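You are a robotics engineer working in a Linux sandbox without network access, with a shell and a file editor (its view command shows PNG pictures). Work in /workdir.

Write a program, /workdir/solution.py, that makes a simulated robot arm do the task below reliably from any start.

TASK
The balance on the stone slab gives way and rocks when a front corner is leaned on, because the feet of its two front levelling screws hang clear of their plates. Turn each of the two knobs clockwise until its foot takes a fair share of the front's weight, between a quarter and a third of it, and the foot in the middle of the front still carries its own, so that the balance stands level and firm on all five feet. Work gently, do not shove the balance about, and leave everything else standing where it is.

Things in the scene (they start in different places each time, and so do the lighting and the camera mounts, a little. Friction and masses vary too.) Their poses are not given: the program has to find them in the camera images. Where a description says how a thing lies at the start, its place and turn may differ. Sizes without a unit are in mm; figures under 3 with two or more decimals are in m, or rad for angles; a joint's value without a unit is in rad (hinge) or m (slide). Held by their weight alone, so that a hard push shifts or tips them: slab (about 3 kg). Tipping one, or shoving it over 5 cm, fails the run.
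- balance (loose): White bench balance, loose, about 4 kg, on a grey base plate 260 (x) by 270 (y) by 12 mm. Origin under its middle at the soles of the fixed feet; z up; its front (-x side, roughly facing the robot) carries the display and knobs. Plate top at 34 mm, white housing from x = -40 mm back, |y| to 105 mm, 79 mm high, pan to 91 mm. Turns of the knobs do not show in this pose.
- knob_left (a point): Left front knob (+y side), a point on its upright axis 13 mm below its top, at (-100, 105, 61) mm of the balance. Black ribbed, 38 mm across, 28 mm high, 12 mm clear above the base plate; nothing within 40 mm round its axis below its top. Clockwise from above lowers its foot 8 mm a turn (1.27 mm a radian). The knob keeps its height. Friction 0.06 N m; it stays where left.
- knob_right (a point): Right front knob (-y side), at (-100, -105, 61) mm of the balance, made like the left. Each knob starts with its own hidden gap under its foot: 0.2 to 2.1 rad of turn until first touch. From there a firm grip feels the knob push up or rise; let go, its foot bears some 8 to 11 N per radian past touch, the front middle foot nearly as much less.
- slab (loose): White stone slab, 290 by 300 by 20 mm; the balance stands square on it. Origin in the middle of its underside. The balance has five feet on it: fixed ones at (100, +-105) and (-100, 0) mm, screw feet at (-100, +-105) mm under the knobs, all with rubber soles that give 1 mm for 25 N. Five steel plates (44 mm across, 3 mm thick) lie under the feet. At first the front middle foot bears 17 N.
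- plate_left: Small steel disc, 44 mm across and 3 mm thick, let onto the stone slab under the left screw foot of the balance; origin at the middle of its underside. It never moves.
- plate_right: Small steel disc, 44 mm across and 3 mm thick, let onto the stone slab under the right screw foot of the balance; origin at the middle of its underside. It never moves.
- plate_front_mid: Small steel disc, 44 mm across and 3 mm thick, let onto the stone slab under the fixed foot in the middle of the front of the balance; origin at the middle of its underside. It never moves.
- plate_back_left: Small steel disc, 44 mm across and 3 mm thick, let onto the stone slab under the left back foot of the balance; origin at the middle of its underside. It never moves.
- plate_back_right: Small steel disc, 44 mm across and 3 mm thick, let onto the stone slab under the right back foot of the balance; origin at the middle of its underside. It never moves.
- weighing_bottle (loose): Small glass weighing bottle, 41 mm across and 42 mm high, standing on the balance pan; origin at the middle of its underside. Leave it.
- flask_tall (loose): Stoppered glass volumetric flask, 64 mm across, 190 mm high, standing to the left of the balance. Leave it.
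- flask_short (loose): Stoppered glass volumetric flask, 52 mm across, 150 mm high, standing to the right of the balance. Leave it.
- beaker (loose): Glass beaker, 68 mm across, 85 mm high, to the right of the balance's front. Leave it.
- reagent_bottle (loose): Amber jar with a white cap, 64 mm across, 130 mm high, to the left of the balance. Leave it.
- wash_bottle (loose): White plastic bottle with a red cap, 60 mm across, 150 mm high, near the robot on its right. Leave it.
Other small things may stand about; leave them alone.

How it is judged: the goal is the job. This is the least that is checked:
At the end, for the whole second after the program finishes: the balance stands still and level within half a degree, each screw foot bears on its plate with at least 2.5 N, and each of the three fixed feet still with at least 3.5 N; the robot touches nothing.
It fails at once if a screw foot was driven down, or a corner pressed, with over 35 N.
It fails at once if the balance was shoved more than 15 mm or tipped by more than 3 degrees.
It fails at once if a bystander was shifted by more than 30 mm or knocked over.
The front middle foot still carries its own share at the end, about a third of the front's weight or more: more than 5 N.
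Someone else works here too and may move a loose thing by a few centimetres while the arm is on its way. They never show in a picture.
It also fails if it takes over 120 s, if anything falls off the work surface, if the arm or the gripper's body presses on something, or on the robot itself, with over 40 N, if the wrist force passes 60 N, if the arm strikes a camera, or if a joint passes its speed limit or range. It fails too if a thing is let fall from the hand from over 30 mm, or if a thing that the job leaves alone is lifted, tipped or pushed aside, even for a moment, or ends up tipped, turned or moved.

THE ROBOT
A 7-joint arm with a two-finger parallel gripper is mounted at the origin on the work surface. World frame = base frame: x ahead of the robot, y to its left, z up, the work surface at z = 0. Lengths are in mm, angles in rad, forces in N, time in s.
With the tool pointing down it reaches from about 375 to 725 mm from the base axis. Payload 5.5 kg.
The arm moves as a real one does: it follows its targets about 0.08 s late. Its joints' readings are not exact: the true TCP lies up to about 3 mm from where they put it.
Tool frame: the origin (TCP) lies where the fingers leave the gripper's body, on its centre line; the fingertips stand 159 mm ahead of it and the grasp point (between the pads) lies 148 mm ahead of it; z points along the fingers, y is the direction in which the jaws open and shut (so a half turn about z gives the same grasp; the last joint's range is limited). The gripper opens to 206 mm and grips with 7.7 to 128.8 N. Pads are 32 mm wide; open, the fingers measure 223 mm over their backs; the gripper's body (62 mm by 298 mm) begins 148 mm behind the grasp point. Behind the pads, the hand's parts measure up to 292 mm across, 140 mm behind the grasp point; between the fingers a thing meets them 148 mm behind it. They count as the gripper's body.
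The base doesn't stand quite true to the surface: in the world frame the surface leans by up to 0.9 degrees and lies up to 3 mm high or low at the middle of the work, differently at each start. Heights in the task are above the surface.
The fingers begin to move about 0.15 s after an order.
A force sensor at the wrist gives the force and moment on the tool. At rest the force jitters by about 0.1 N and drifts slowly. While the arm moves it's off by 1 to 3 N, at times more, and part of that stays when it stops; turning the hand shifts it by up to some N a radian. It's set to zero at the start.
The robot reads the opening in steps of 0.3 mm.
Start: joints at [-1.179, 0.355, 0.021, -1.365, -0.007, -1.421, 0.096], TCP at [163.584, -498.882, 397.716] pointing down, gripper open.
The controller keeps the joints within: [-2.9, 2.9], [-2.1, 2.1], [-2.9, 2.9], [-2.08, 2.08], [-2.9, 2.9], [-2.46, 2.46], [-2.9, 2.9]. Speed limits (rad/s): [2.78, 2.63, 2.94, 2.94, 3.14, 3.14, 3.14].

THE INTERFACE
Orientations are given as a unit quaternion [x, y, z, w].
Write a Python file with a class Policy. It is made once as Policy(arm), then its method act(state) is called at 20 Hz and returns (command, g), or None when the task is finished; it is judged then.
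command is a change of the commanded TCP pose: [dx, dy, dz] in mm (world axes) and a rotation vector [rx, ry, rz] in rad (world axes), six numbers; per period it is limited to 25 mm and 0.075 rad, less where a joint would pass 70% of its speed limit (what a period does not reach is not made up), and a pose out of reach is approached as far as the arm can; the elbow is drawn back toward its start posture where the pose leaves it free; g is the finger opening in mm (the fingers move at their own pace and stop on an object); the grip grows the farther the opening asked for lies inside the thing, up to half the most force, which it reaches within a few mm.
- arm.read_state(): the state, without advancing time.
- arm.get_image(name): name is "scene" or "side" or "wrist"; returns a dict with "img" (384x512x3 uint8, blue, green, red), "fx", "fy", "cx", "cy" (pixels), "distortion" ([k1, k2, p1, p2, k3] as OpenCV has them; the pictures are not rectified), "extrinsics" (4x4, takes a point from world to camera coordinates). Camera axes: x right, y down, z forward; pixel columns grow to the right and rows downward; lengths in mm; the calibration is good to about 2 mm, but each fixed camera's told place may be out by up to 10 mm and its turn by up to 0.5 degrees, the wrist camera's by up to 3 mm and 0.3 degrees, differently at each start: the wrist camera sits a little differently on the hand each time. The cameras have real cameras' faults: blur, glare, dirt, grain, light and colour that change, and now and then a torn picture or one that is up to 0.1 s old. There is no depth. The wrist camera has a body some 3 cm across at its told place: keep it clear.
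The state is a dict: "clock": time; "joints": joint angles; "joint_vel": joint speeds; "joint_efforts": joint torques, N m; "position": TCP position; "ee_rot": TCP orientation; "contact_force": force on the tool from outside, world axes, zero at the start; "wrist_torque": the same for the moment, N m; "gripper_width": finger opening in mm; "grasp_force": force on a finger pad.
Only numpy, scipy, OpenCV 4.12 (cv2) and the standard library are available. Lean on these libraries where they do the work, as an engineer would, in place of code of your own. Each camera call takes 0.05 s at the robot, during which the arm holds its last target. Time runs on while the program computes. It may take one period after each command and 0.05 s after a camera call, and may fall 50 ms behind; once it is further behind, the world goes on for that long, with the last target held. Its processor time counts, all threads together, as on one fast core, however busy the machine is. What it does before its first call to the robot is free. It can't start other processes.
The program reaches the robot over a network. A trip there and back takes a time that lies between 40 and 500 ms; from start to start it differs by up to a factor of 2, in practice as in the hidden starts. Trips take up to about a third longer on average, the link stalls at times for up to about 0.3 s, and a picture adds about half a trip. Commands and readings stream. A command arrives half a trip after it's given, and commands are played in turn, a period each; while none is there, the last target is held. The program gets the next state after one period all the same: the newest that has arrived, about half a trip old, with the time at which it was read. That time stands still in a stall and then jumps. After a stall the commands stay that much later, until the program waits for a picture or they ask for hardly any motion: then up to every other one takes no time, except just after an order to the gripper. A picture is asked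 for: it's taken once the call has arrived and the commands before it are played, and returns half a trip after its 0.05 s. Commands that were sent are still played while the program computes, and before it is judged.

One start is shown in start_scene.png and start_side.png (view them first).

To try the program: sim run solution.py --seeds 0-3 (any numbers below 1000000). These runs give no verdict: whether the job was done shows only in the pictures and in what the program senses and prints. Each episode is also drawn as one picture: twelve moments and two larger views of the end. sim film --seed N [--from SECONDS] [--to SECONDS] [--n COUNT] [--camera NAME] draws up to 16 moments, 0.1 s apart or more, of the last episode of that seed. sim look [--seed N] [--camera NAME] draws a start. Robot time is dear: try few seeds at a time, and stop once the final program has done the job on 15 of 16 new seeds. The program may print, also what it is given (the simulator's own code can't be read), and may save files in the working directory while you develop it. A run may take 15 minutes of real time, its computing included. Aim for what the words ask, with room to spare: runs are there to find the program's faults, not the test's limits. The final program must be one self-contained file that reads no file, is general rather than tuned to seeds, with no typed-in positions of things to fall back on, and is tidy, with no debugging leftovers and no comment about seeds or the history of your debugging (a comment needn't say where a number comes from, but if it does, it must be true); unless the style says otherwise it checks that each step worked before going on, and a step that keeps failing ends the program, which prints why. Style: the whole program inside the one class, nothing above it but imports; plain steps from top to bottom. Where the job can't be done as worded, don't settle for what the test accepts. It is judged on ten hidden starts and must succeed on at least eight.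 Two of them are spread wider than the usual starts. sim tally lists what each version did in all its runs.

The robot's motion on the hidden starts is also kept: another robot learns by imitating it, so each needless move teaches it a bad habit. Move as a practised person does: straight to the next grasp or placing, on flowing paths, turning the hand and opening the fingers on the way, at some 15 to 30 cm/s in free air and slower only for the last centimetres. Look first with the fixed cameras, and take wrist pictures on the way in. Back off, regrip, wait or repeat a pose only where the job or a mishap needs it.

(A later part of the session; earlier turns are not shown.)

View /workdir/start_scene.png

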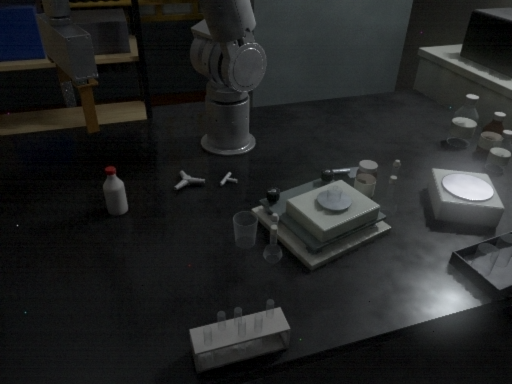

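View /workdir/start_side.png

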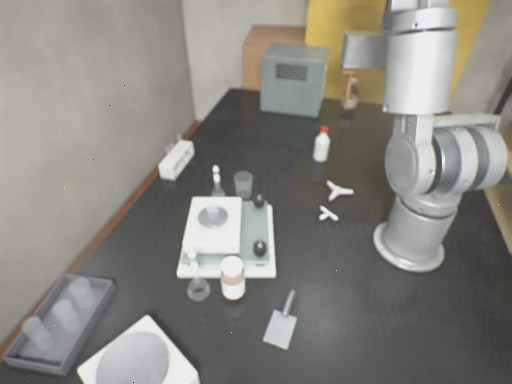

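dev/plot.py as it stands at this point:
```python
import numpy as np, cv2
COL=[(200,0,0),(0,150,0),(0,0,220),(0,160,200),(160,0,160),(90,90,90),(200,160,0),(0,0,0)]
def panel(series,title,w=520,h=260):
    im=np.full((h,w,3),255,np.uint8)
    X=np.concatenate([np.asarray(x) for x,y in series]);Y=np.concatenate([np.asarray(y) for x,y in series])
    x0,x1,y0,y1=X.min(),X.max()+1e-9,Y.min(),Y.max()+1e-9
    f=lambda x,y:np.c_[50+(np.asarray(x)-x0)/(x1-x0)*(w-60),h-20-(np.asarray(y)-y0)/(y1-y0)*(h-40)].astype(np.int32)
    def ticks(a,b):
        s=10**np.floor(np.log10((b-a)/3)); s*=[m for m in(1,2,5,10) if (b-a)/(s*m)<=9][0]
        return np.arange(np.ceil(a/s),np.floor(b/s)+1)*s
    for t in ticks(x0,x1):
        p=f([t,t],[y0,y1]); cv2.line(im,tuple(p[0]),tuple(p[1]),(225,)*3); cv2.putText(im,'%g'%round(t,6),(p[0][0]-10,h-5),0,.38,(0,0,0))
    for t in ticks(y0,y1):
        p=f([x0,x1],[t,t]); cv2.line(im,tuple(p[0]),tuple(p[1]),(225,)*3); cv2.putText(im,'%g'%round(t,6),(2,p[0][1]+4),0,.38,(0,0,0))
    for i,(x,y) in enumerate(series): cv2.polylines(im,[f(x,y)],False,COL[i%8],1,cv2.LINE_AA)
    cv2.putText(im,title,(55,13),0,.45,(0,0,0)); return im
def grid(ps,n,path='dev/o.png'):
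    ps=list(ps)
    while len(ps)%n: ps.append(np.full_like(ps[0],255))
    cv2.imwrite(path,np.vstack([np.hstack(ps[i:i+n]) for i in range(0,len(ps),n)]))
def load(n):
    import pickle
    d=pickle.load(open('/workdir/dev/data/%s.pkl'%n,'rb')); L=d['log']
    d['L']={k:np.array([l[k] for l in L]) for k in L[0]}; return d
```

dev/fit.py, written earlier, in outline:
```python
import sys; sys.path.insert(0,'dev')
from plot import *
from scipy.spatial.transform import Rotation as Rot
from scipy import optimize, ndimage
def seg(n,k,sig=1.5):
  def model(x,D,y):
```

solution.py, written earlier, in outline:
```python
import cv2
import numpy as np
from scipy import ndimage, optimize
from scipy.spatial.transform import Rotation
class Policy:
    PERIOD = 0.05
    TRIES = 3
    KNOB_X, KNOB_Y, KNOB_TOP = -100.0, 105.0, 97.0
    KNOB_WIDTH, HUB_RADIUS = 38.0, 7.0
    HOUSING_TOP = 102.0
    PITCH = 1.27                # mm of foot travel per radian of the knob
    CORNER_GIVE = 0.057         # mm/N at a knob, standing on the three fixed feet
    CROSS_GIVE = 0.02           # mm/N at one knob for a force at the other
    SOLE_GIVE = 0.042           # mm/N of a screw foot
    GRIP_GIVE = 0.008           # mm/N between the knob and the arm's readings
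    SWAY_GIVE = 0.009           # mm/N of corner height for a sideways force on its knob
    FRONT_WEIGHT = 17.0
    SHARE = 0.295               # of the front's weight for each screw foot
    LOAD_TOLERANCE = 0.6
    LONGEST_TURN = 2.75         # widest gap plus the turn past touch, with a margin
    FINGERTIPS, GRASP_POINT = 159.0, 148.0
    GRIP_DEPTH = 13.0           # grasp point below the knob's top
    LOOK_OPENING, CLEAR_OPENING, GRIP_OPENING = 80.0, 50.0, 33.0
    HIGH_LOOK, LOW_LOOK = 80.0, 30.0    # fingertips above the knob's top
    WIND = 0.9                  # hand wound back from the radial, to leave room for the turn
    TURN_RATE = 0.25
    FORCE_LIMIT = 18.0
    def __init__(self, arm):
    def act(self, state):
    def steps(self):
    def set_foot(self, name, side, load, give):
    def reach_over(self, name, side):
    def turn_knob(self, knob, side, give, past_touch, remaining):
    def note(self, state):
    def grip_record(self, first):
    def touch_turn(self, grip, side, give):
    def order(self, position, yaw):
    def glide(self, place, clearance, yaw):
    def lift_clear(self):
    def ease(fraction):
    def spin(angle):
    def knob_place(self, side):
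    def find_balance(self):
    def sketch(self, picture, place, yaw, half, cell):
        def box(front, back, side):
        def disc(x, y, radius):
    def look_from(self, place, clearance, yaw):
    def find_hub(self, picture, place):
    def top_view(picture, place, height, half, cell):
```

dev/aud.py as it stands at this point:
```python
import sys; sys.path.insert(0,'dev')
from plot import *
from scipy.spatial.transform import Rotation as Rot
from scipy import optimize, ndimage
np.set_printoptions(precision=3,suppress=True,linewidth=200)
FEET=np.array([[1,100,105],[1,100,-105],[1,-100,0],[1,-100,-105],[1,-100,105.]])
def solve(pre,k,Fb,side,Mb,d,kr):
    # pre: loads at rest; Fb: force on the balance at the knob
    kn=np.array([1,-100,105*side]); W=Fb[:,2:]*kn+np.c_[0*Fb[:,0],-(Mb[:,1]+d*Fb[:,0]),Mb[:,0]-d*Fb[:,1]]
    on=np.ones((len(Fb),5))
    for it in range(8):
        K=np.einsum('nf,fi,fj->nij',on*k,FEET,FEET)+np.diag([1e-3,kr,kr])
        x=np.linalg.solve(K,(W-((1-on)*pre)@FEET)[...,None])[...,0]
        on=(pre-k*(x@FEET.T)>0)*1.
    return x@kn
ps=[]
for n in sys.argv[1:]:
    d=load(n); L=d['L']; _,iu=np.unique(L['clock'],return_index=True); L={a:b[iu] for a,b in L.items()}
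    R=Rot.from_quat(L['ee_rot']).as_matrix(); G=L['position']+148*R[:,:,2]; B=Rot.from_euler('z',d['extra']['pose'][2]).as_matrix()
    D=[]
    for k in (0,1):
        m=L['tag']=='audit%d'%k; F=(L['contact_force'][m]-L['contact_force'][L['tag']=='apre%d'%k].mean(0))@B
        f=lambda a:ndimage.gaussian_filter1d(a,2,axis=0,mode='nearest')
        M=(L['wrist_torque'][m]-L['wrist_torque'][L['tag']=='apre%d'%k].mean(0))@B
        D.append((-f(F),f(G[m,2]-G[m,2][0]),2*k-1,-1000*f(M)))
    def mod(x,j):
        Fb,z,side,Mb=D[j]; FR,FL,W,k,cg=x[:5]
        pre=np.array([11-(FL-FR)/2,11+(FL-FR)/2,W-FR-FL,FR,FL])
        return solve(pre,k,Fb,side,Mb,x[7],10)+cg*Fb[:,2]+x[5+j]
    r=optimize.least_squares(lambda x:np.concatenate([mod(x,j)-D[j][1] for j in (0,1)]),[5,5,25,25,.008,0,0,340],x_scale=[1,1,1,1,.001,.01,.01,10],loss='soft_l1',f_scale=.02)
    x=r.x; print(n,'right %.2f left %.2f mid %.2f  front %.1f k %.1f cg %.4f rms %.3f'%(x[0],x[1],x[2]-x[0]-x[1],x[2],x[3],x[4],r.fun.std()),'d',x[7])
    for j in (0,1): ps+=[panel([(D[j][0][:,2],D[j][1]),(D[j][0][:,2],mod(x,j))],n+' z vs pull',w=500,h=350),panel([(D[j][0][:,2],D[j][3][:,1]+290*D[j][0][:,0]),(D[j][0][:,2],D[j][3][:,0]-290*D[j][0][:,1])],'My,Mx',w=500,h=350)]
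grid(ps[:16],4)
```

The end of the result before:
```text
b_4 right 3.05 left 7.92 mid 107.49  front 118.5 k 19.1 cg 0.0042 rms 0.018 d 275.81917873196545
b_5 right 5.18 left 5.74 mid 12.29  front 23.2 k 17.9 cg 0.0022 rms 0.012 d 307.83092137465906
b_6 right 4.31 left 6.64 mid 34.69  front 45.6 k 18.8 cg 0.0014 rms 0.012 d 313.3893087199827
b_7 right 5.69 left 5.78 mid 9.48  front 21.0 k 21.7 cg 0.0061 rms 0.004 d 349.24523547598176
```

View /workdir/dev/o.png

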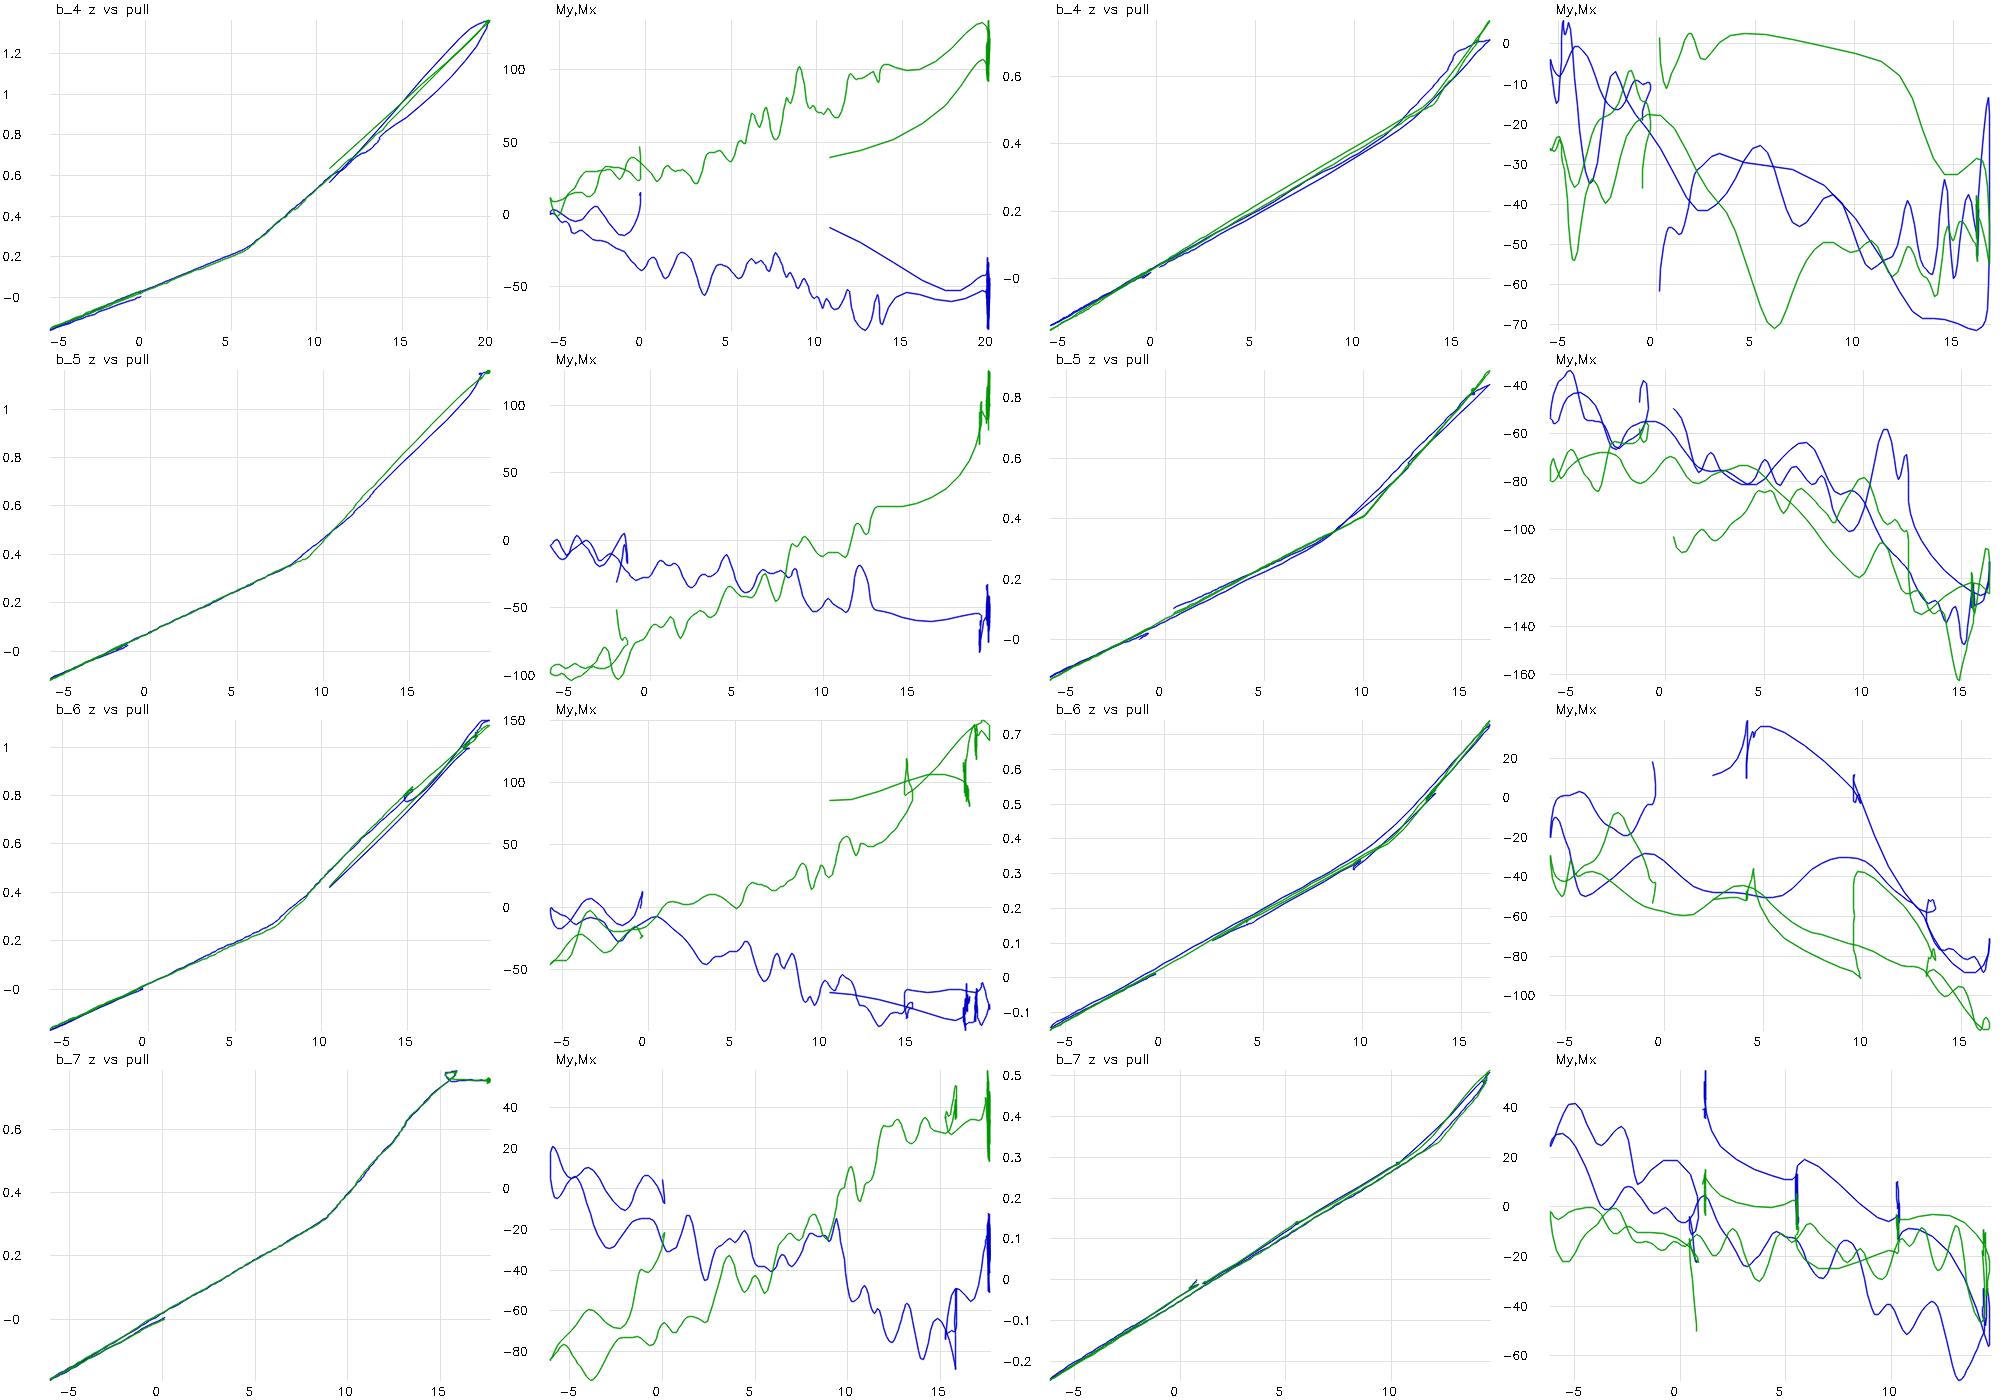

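```bash
cd /workdir; cat > dev/mark.py <<'E'
import sys; sys.path[:0]=['.','dev']
from plot import *
from solution import Policy
from scipy import ndimage
from scipy.spatial.transform import Rotation as Rot
P=Policy(None)
def mark(c,guess):
    h=P.find_hub(c,guess); v=P.top_view(c,h,97,80,.25)
    a=np.arange(0,2*np.pi,.005); r=np.arange(9.5,15,.25)*4
    p=ndimage.map_coordinates(v,[80+r[:,None]*np.sin(a),80+r[:,None]*np.cos(a)],order=1).mean(0)
    return a[ndimage.gaussian_filter1d(p,14,mode='wrap').argmax()],h
for n in sys.argv[1:]:
    d=load(n); L=d['L']; w=[p for p in d['pics'] if p['name']=='wrist']; pose=d['extra']['pose']
    kn=lambda s:pose[:2]+P.spin(pose[2])@[-100,105*s]
    for (g,side,give,past),i,j in zip(d['extra']['fits'],(1,2),(4,3)):
        a,h=mark(w[i],kn(side)); b,h2=mark(w[j],kn(side))
        m=L['tag']=='audit%d'%(side>0); R=Rot.from_quat(L['ee_rot'][m]).as_matrix(); y=np.arctan2(R[:,1,0],R[:,0,0])
        print(n,side,'mark turned %.3f hand %.3f'%((a-b)%(2*np.pi),g['turn'][-1]+.006),'moved',(h2-h).round(1),'audit yaw range %.3f'%np.ptp(y))
E
python3 dev/mark.py b_4 b_5 b_6 b_7
python3 - <<'E'
import sys; sys.path[:0]=['.','dev']
from plot import *
from solution import Policy
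from scipy import ndimage
P=Policy(None); ps=[]
for n in ['b_4','b_5','b_6','b_7']:
    d=load(n); P.balance_yaw=d['extra']['pose'][2]
    for g,side,give,past in d['extra']['fits']:
        f=ndimage.gaussian_filter1d(g['force'],1,axis=0,mode='nearest'); al,ac=(f[:,:2]@P.spin(P.balance_yaw)).T
        bh=-give*f[:,2]+P.SWAY_GIVE*(side*ac-al); bf=g['rise']+.008*f[:,2]-bh; t0=P.touch_turn(g,side,give); t=g['turn']
        ps+=[panel([(t,bf),(t,give*np.maximum(0,1.27*(t-t0)-bh)/(give+.042)),(t,bh)],n+' t0 %.3f'%t0,w=500),panel([(t,al),(t,ac),(t,f[:,2])],'F',w=500)]
grid(ps,4)
E
```

View /workdir/dev/o.png

```text
b_4 -1 mark turned 1.380 hand 1.354 moved [ 0.1 -1.1] audit yaw range 0.000
b_4 1 mark turned 0.965 hand 0.944 moved [ 0.4 -1.4] audit yaw range 0.001
b_5 -1 mark turned 1.645 hand 1.608 moved [ 0.1 -3. ] audit yaw range 0.001
b_5 1 mark turned 1.565 hand 1.531 moved [ 1.1 -2.2] audit yaw range 0.001
b_6 -1 mark turned 0.885 hand 0.869 moved [-0.6 -0.1] audit yaw range 0.001
b_6 1 mark turned 1.780 hand 1.754 moved [-0.3 -0.2] audit yaw range 0.001
b_7 -1 mark turned 2.050 hand 2.023 moved [-0.2  0.1] audit yaw range 0.001
b_7 1 mark turned 2.325 hand 2.319 moved [-0.3  0.3] audit yaw range 0.001
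```

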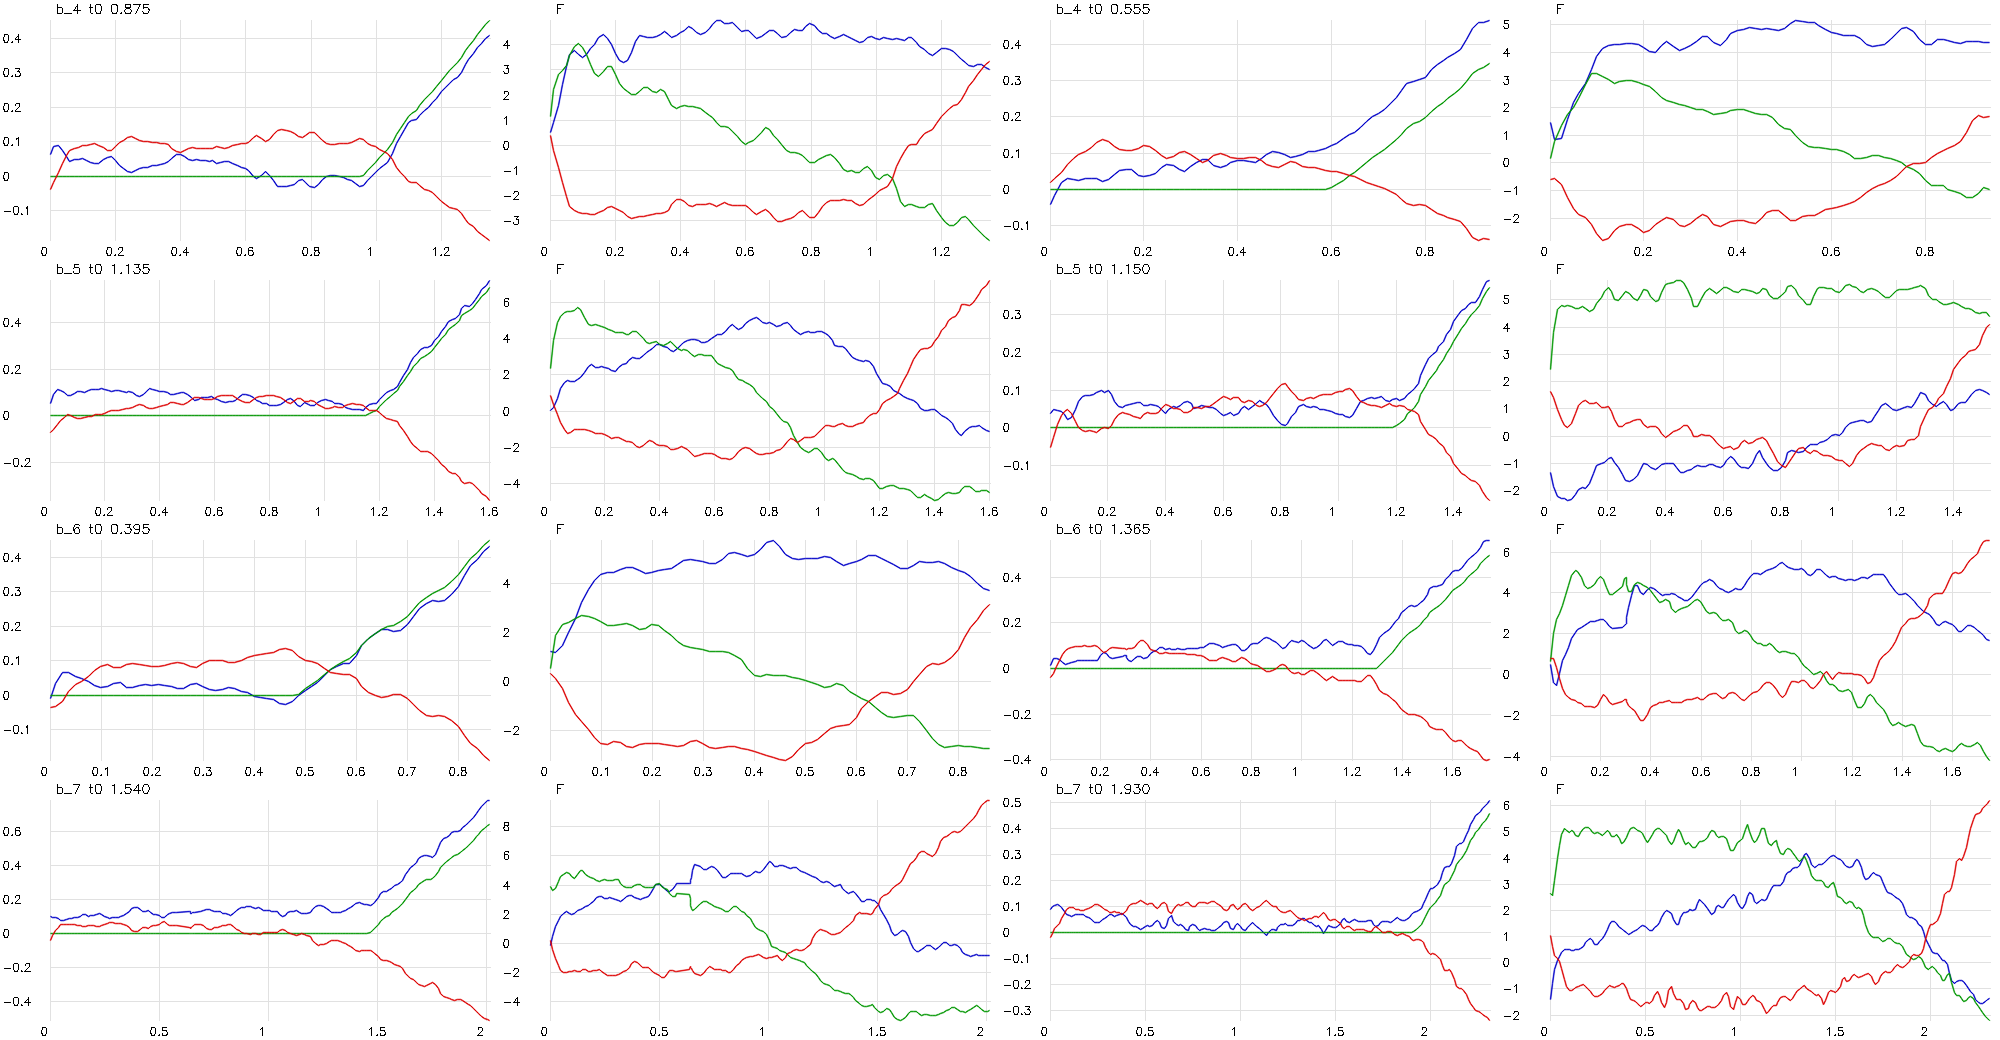

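```bash
cd /workdir; cat > dev/fit4.py <<'E'
from fit import *
N=['p4_1','p4_2','p4_4','p3_0','p3_1','p3_2','p3_3','a_0','a_1','a_2','a_3','b_4','b_5','b_6','b_7']
import fit
def seg2(n,k):
    if n[0]=='p': return seg(n,k,2)
    old=fit.load
    def ld(n):
        d=old(n); d['L']['tag']=np.array([t if t.startswith('turn') else '' for t in d['L']['tag']]); return d
    fit.load=ld; D=seg(n,k,2); fit.load=old; return D
ps=[]
for n in N[3:]:
  for k in (0,1):
    D=seg2(n,k); F,M=D['F'],D['M']; cb=(.057,.053)[k]; s=D['side']
    ex=D['z']+(cb+.008)*F[:,2]-(-.0122*F[:,0]+.0116*s*F[:,1])
    mx=M[:,0]-.29*F[:,1]; my=M[:,1]+.29*F[:,0]
    m=D['th']<D['th'][-1]-(.45 if n[0]!='p' else .7)
    ps.append(panel([(D['th'][m],ex[m]),(D['th'][m],((-s*mx/.21-my/.2)/25)[m]),(D['th'][m],0*ex[m])],'%s %d excess(blue) vs moment(green)'%(n,k),w=500,h=230))
grid(ps,4)
E
python3 dev/fit4.py
```

View /workdir/dev/o.png

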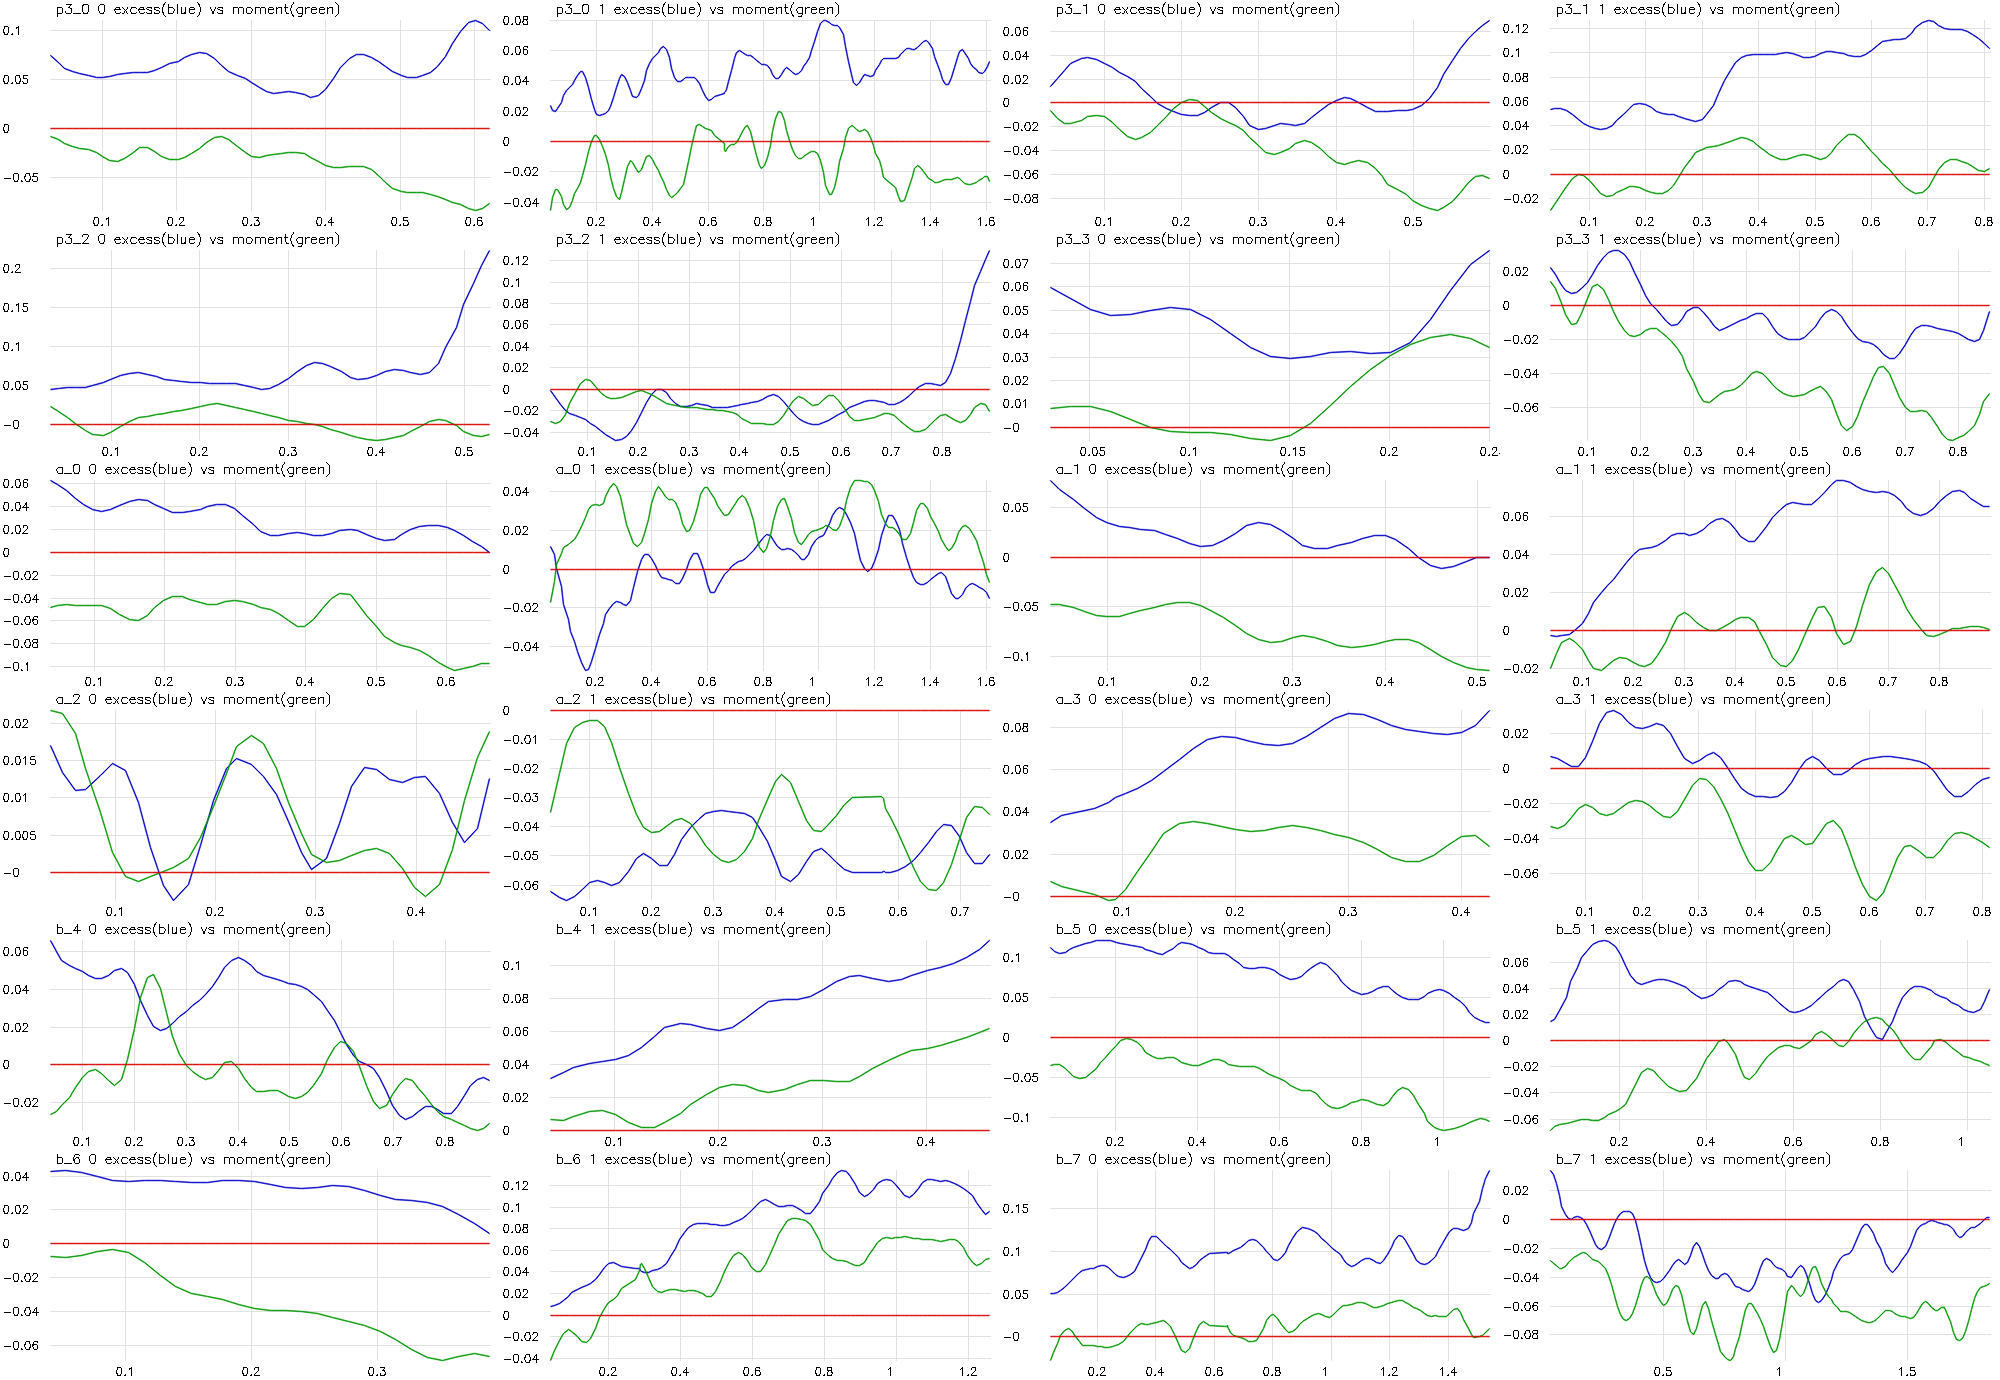

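```bash
cd /workdir; python3 - <<'E'
s=open('dev/aud.py').read()
a=s.index("    r=optimize.least_squares"); b=s.index("    x=r.x")
s=s[:a]+"""    r=min((optimize.least_squares(lambda x:np.concatenate([mod(x,j)-D[j][1] for j in (0,1)]+[[(x[7]-351)*.05,(x[3]-25)*.02,(x[2]-17)*.02]]),[5,5,W0,25,.008,0,0,351,0,0],x_scale=[1,1,1,1,.001,.01,.01,10,.001,.001],loss='soft_l1',f_scale=.02) for W0 in (16,18,20,22)),key=lambda r:r.cost)
"""+s[b:]
s=s.replace("+cg*Fb[:,2]+x[5+j]","+cg*Fb[:,2]+x[5+j]+x[8]*Fb[:,0]+x[9]*Fb[:,1]").replace("'d',x[7]","'d',x[7:]")
open('dev/aud.py','w').write(s)
E
python3 dev/aud.py b_4 b_5 b_6 b_7
```

View /workdir/dev/o.png

```text
b_4 right 4.01 left 7.00 mid 8.18  front 19.2 k 21.9 cg 0.0074 rms 0.017 d [343.839  -0.002  -0.   ]
b_5 right 4.54 left 5.21 mid 8.46  front 18.2 k 22.6 cg 0.0077 rms 0.006 d [351.009   0.001  -0.001]
b_6 right 4.30 left 6.48 mid 8.76  front 19.5 k 22.6 cg 0.0072 rms 0.009 d [350.743  -0.     -0.003]
b_7 right 5.65 left 5.77 mid 8.87  front 20.3 k 22.1 cg 0.0067 rms 0.005 d [350.937  -0.001   0.002]
```

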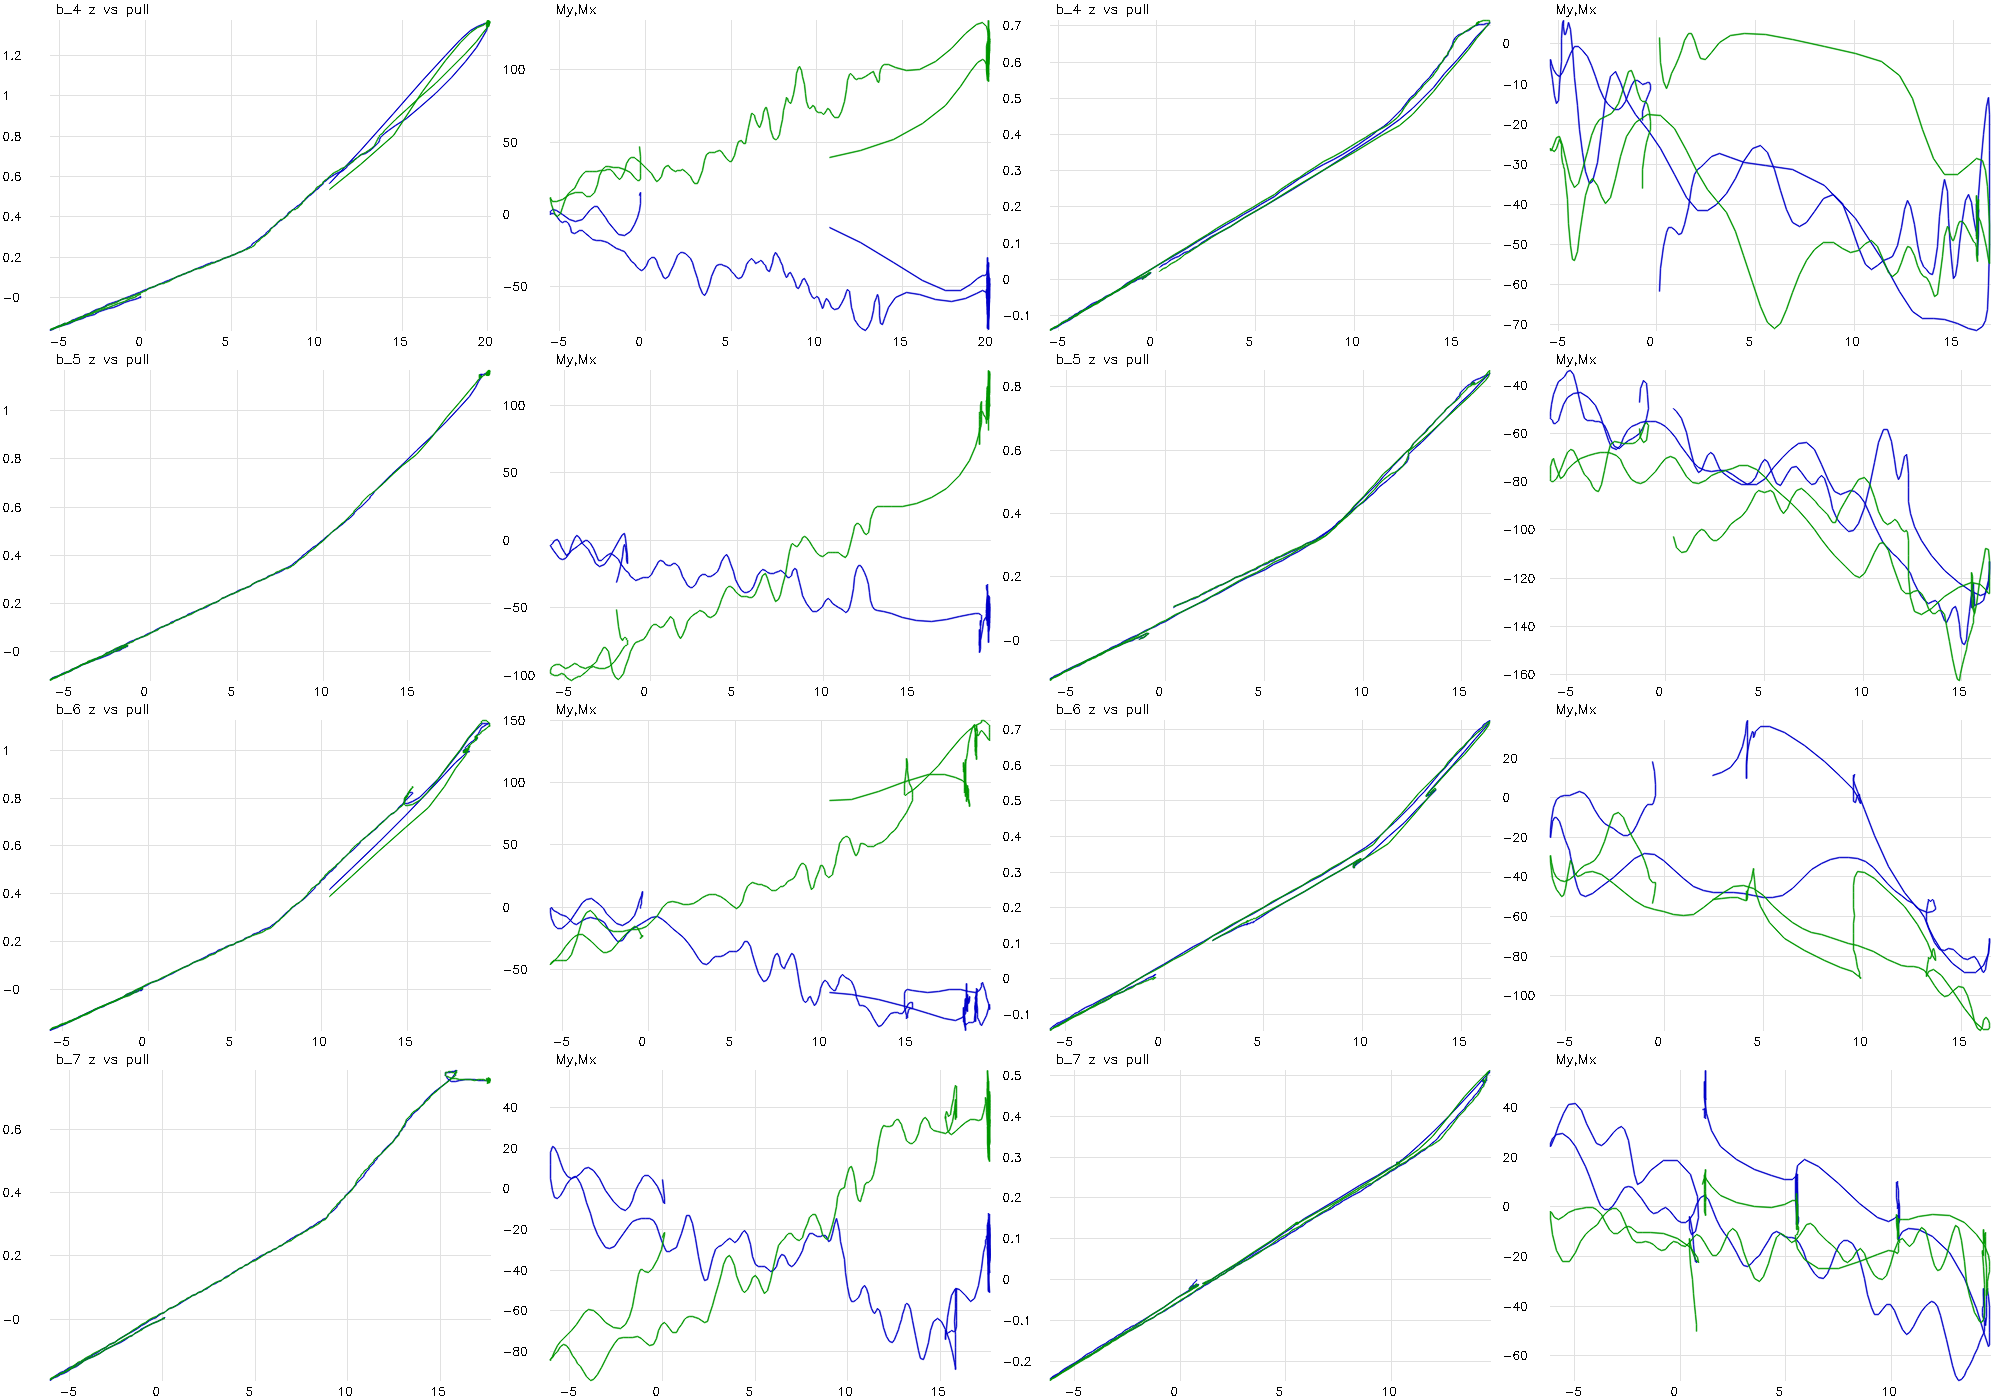

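```bash
cd /workdir; cat > dev/fit5.py <<'E'
from fit import *
import fit
def seg2(n,k,sg=1.5):
    if n[0]=='p': return seg(n,k,sg)
    old=fit.load
    def ld(n):
        d=old(n); d['L']['tag']=np.array([t if t.startswith('turn') else '' for t in d['L']['tag']]); return d
    fit.load=ld; D=seg(n,k,sg); fit.load=old; return D
def model(x,y,D):
    cb,cs,cg,kl,km,tau=x; th0,z0,sl=y; F,M,s=D['F'],D['M'],D['side']
    mx=M[:,0]-.29*F[:,1]; my=M[:,1]+.29*F[:,0]
    hf=-cb*F[:,2]+kl*(-.0122*F[:,0]+.0116*s*F[:,1])+km*(-s*mx/.21-my/.2)/25
    ft=np.maximum(0,1.27*(D['th']-th0)-hf)/(cb+cs)
    return hf+cb*ft-cg*F[:,2]+z0+sl*D['th']+tau*np.gradient(D['z'],D['t']),ft,hf
if __name__=='__main__':
 for N in (['p4_1','p4_2','p4_3','p4_4','p3_0','p3_1','p3_2','p3_3'],['a_0','a_1','a_2','a_3','b_4','b_5','b_6','b_7']):
  for k in (0,1):
    SS=[seg2(n,k) for n in N]
    x0=np.array([.058,.045,.008,1,1,0]); Y=[]
    for D in SS:
        Y.append(min((optimize.least_squares(lambda y:np.r_[model(x0,y,D)[0]-D['z'],y[2:]*.3],[t,0,0]) for t in np.arange(0,D['th'][-1],.2)),key=lambda r:r.cost).x)
    r=optimize.least_squares(lambda v:np.concatenate([np.r_[model(v[:6],v[6+3*i:9+3*i],D)[0]-D['z'],v[8+3*i]*.3] for i,D in enumerate(SS)]+[(v[3:5]-1)*10,[(v[2]-.008)*(100 if N[0][0]=='a' else 0)]]),np.r_[x0,np.ravel(Y)],loss='linear',x_scale='jac')
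    x=r.x[:6]; print(k,x,'rms %.3f  r %.3f N/rad %.1f'%(r.fun.std(),x[0]/(x[0]+x[1]),1.27/(x[0]+x[1])))
    for n,D,y in zip(N,SS,r.x[6:].reshape(-1,3)): print(' ',n,y,'past %.3f'%(D['th'][-1]+.02-y[0]))
E
python3 dev/fit5.py
```

```text
0 [ 0.0634  0.0513  0.0056  0.9997  0.9991 -0.0033] rms 0.013  r 0.553 N/rad 11.1
  p4_1 [0.5918 0.0354 0.0059] past 0.828
  p4_2 [0.4758 0.051  0.0332] past 0.736
  p4_3 [0.3834 0.0282 0.0292] past 0.126
  p4_4 [ 0.9237 -0.0377  0.0135] past 0.748
  p3_0 [0.6889 0.0737 0.0525] past 0.661
  p3_1 [ 0.5717  0.0314 -0.0006] past 0.757
  p3_2 [0.4747 0.0488 0.0426] past 0.785
  p3_3 [0.373  0.0283 0.027 ] past 0.607
1 [0.0565 0.0513 0.0065 0.9992 0.9976 0.0002] rms 0.016  r 0.524 N/rad 11.8
  p4_1 [1.0846 0.0284 0.0792] past 0.650
  p4_2 [ 0.8899 -0.004   0.0252] past 0.793
  p4_3 [ 0.8171  0.0037 -0.0032] past 0.373
  p4_4 [0.5341 0.003  0.033 ] past 0.903
  p3_0 [1.7217 0.0454 0.0286] past 0.612
  p3_1 [1.0411 0.0528 0.0681] past 0.489
  p3_2 [ 0.8694 -0.0123  0.0391] past 0.746
  p3_3 [0.9586 0.018  0.0393] past 0.621
0 [0.0522 0.0442 0.008  0.9996 0.9989 0.0011] rms 0.016  r 0.541 N/rad 13.2
  a_0 [0.7459 0.0948 0.0095] past 0.387
  a_1 [0.618  0.1073 0.004 ] past 0.365
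  a_2 [0.4606 0.0072 0.0146] past 0.483
  a_3 [ 0.3804  0.0555 -0.0052] past 0.515
  b_4 [ 0.8952  0.0672 -0.0532] past 0.461
  b_5 [1.2149 0.1481 0.0037] past 0.383
  b_6 [0.4655 0.0701 0.0542] past 0.395
  b_7 [ 1.5059  0.0996 -0.0189] past 0.519
1 [ 0.0339  0.0405  0.008   0.9994  0.9982 -0.0857] rms 0.019  r 0.456 N/rad 17.1
  a_0 [ 1.6711 -0.0274  0.0143] past 0.414
  a_1 [0.9983 0.0525 0.0516] past 0.372
  a_2 [ 0.8609 -0.0309  0.0526] past 0.357
  a_3 [0.9685 0.0683 0.0192] past 0.314
  b_4 [0.5442 0.0834 0.0403] past 0.399
  b_5 [ 1.0138  0.0943 -0.0644] past 0.507
  b_6 [ 1.2675  0.0713 -0.0135] past 0.476
  b_7 [1.9806 0.0551 0.0042] past 0.338
```

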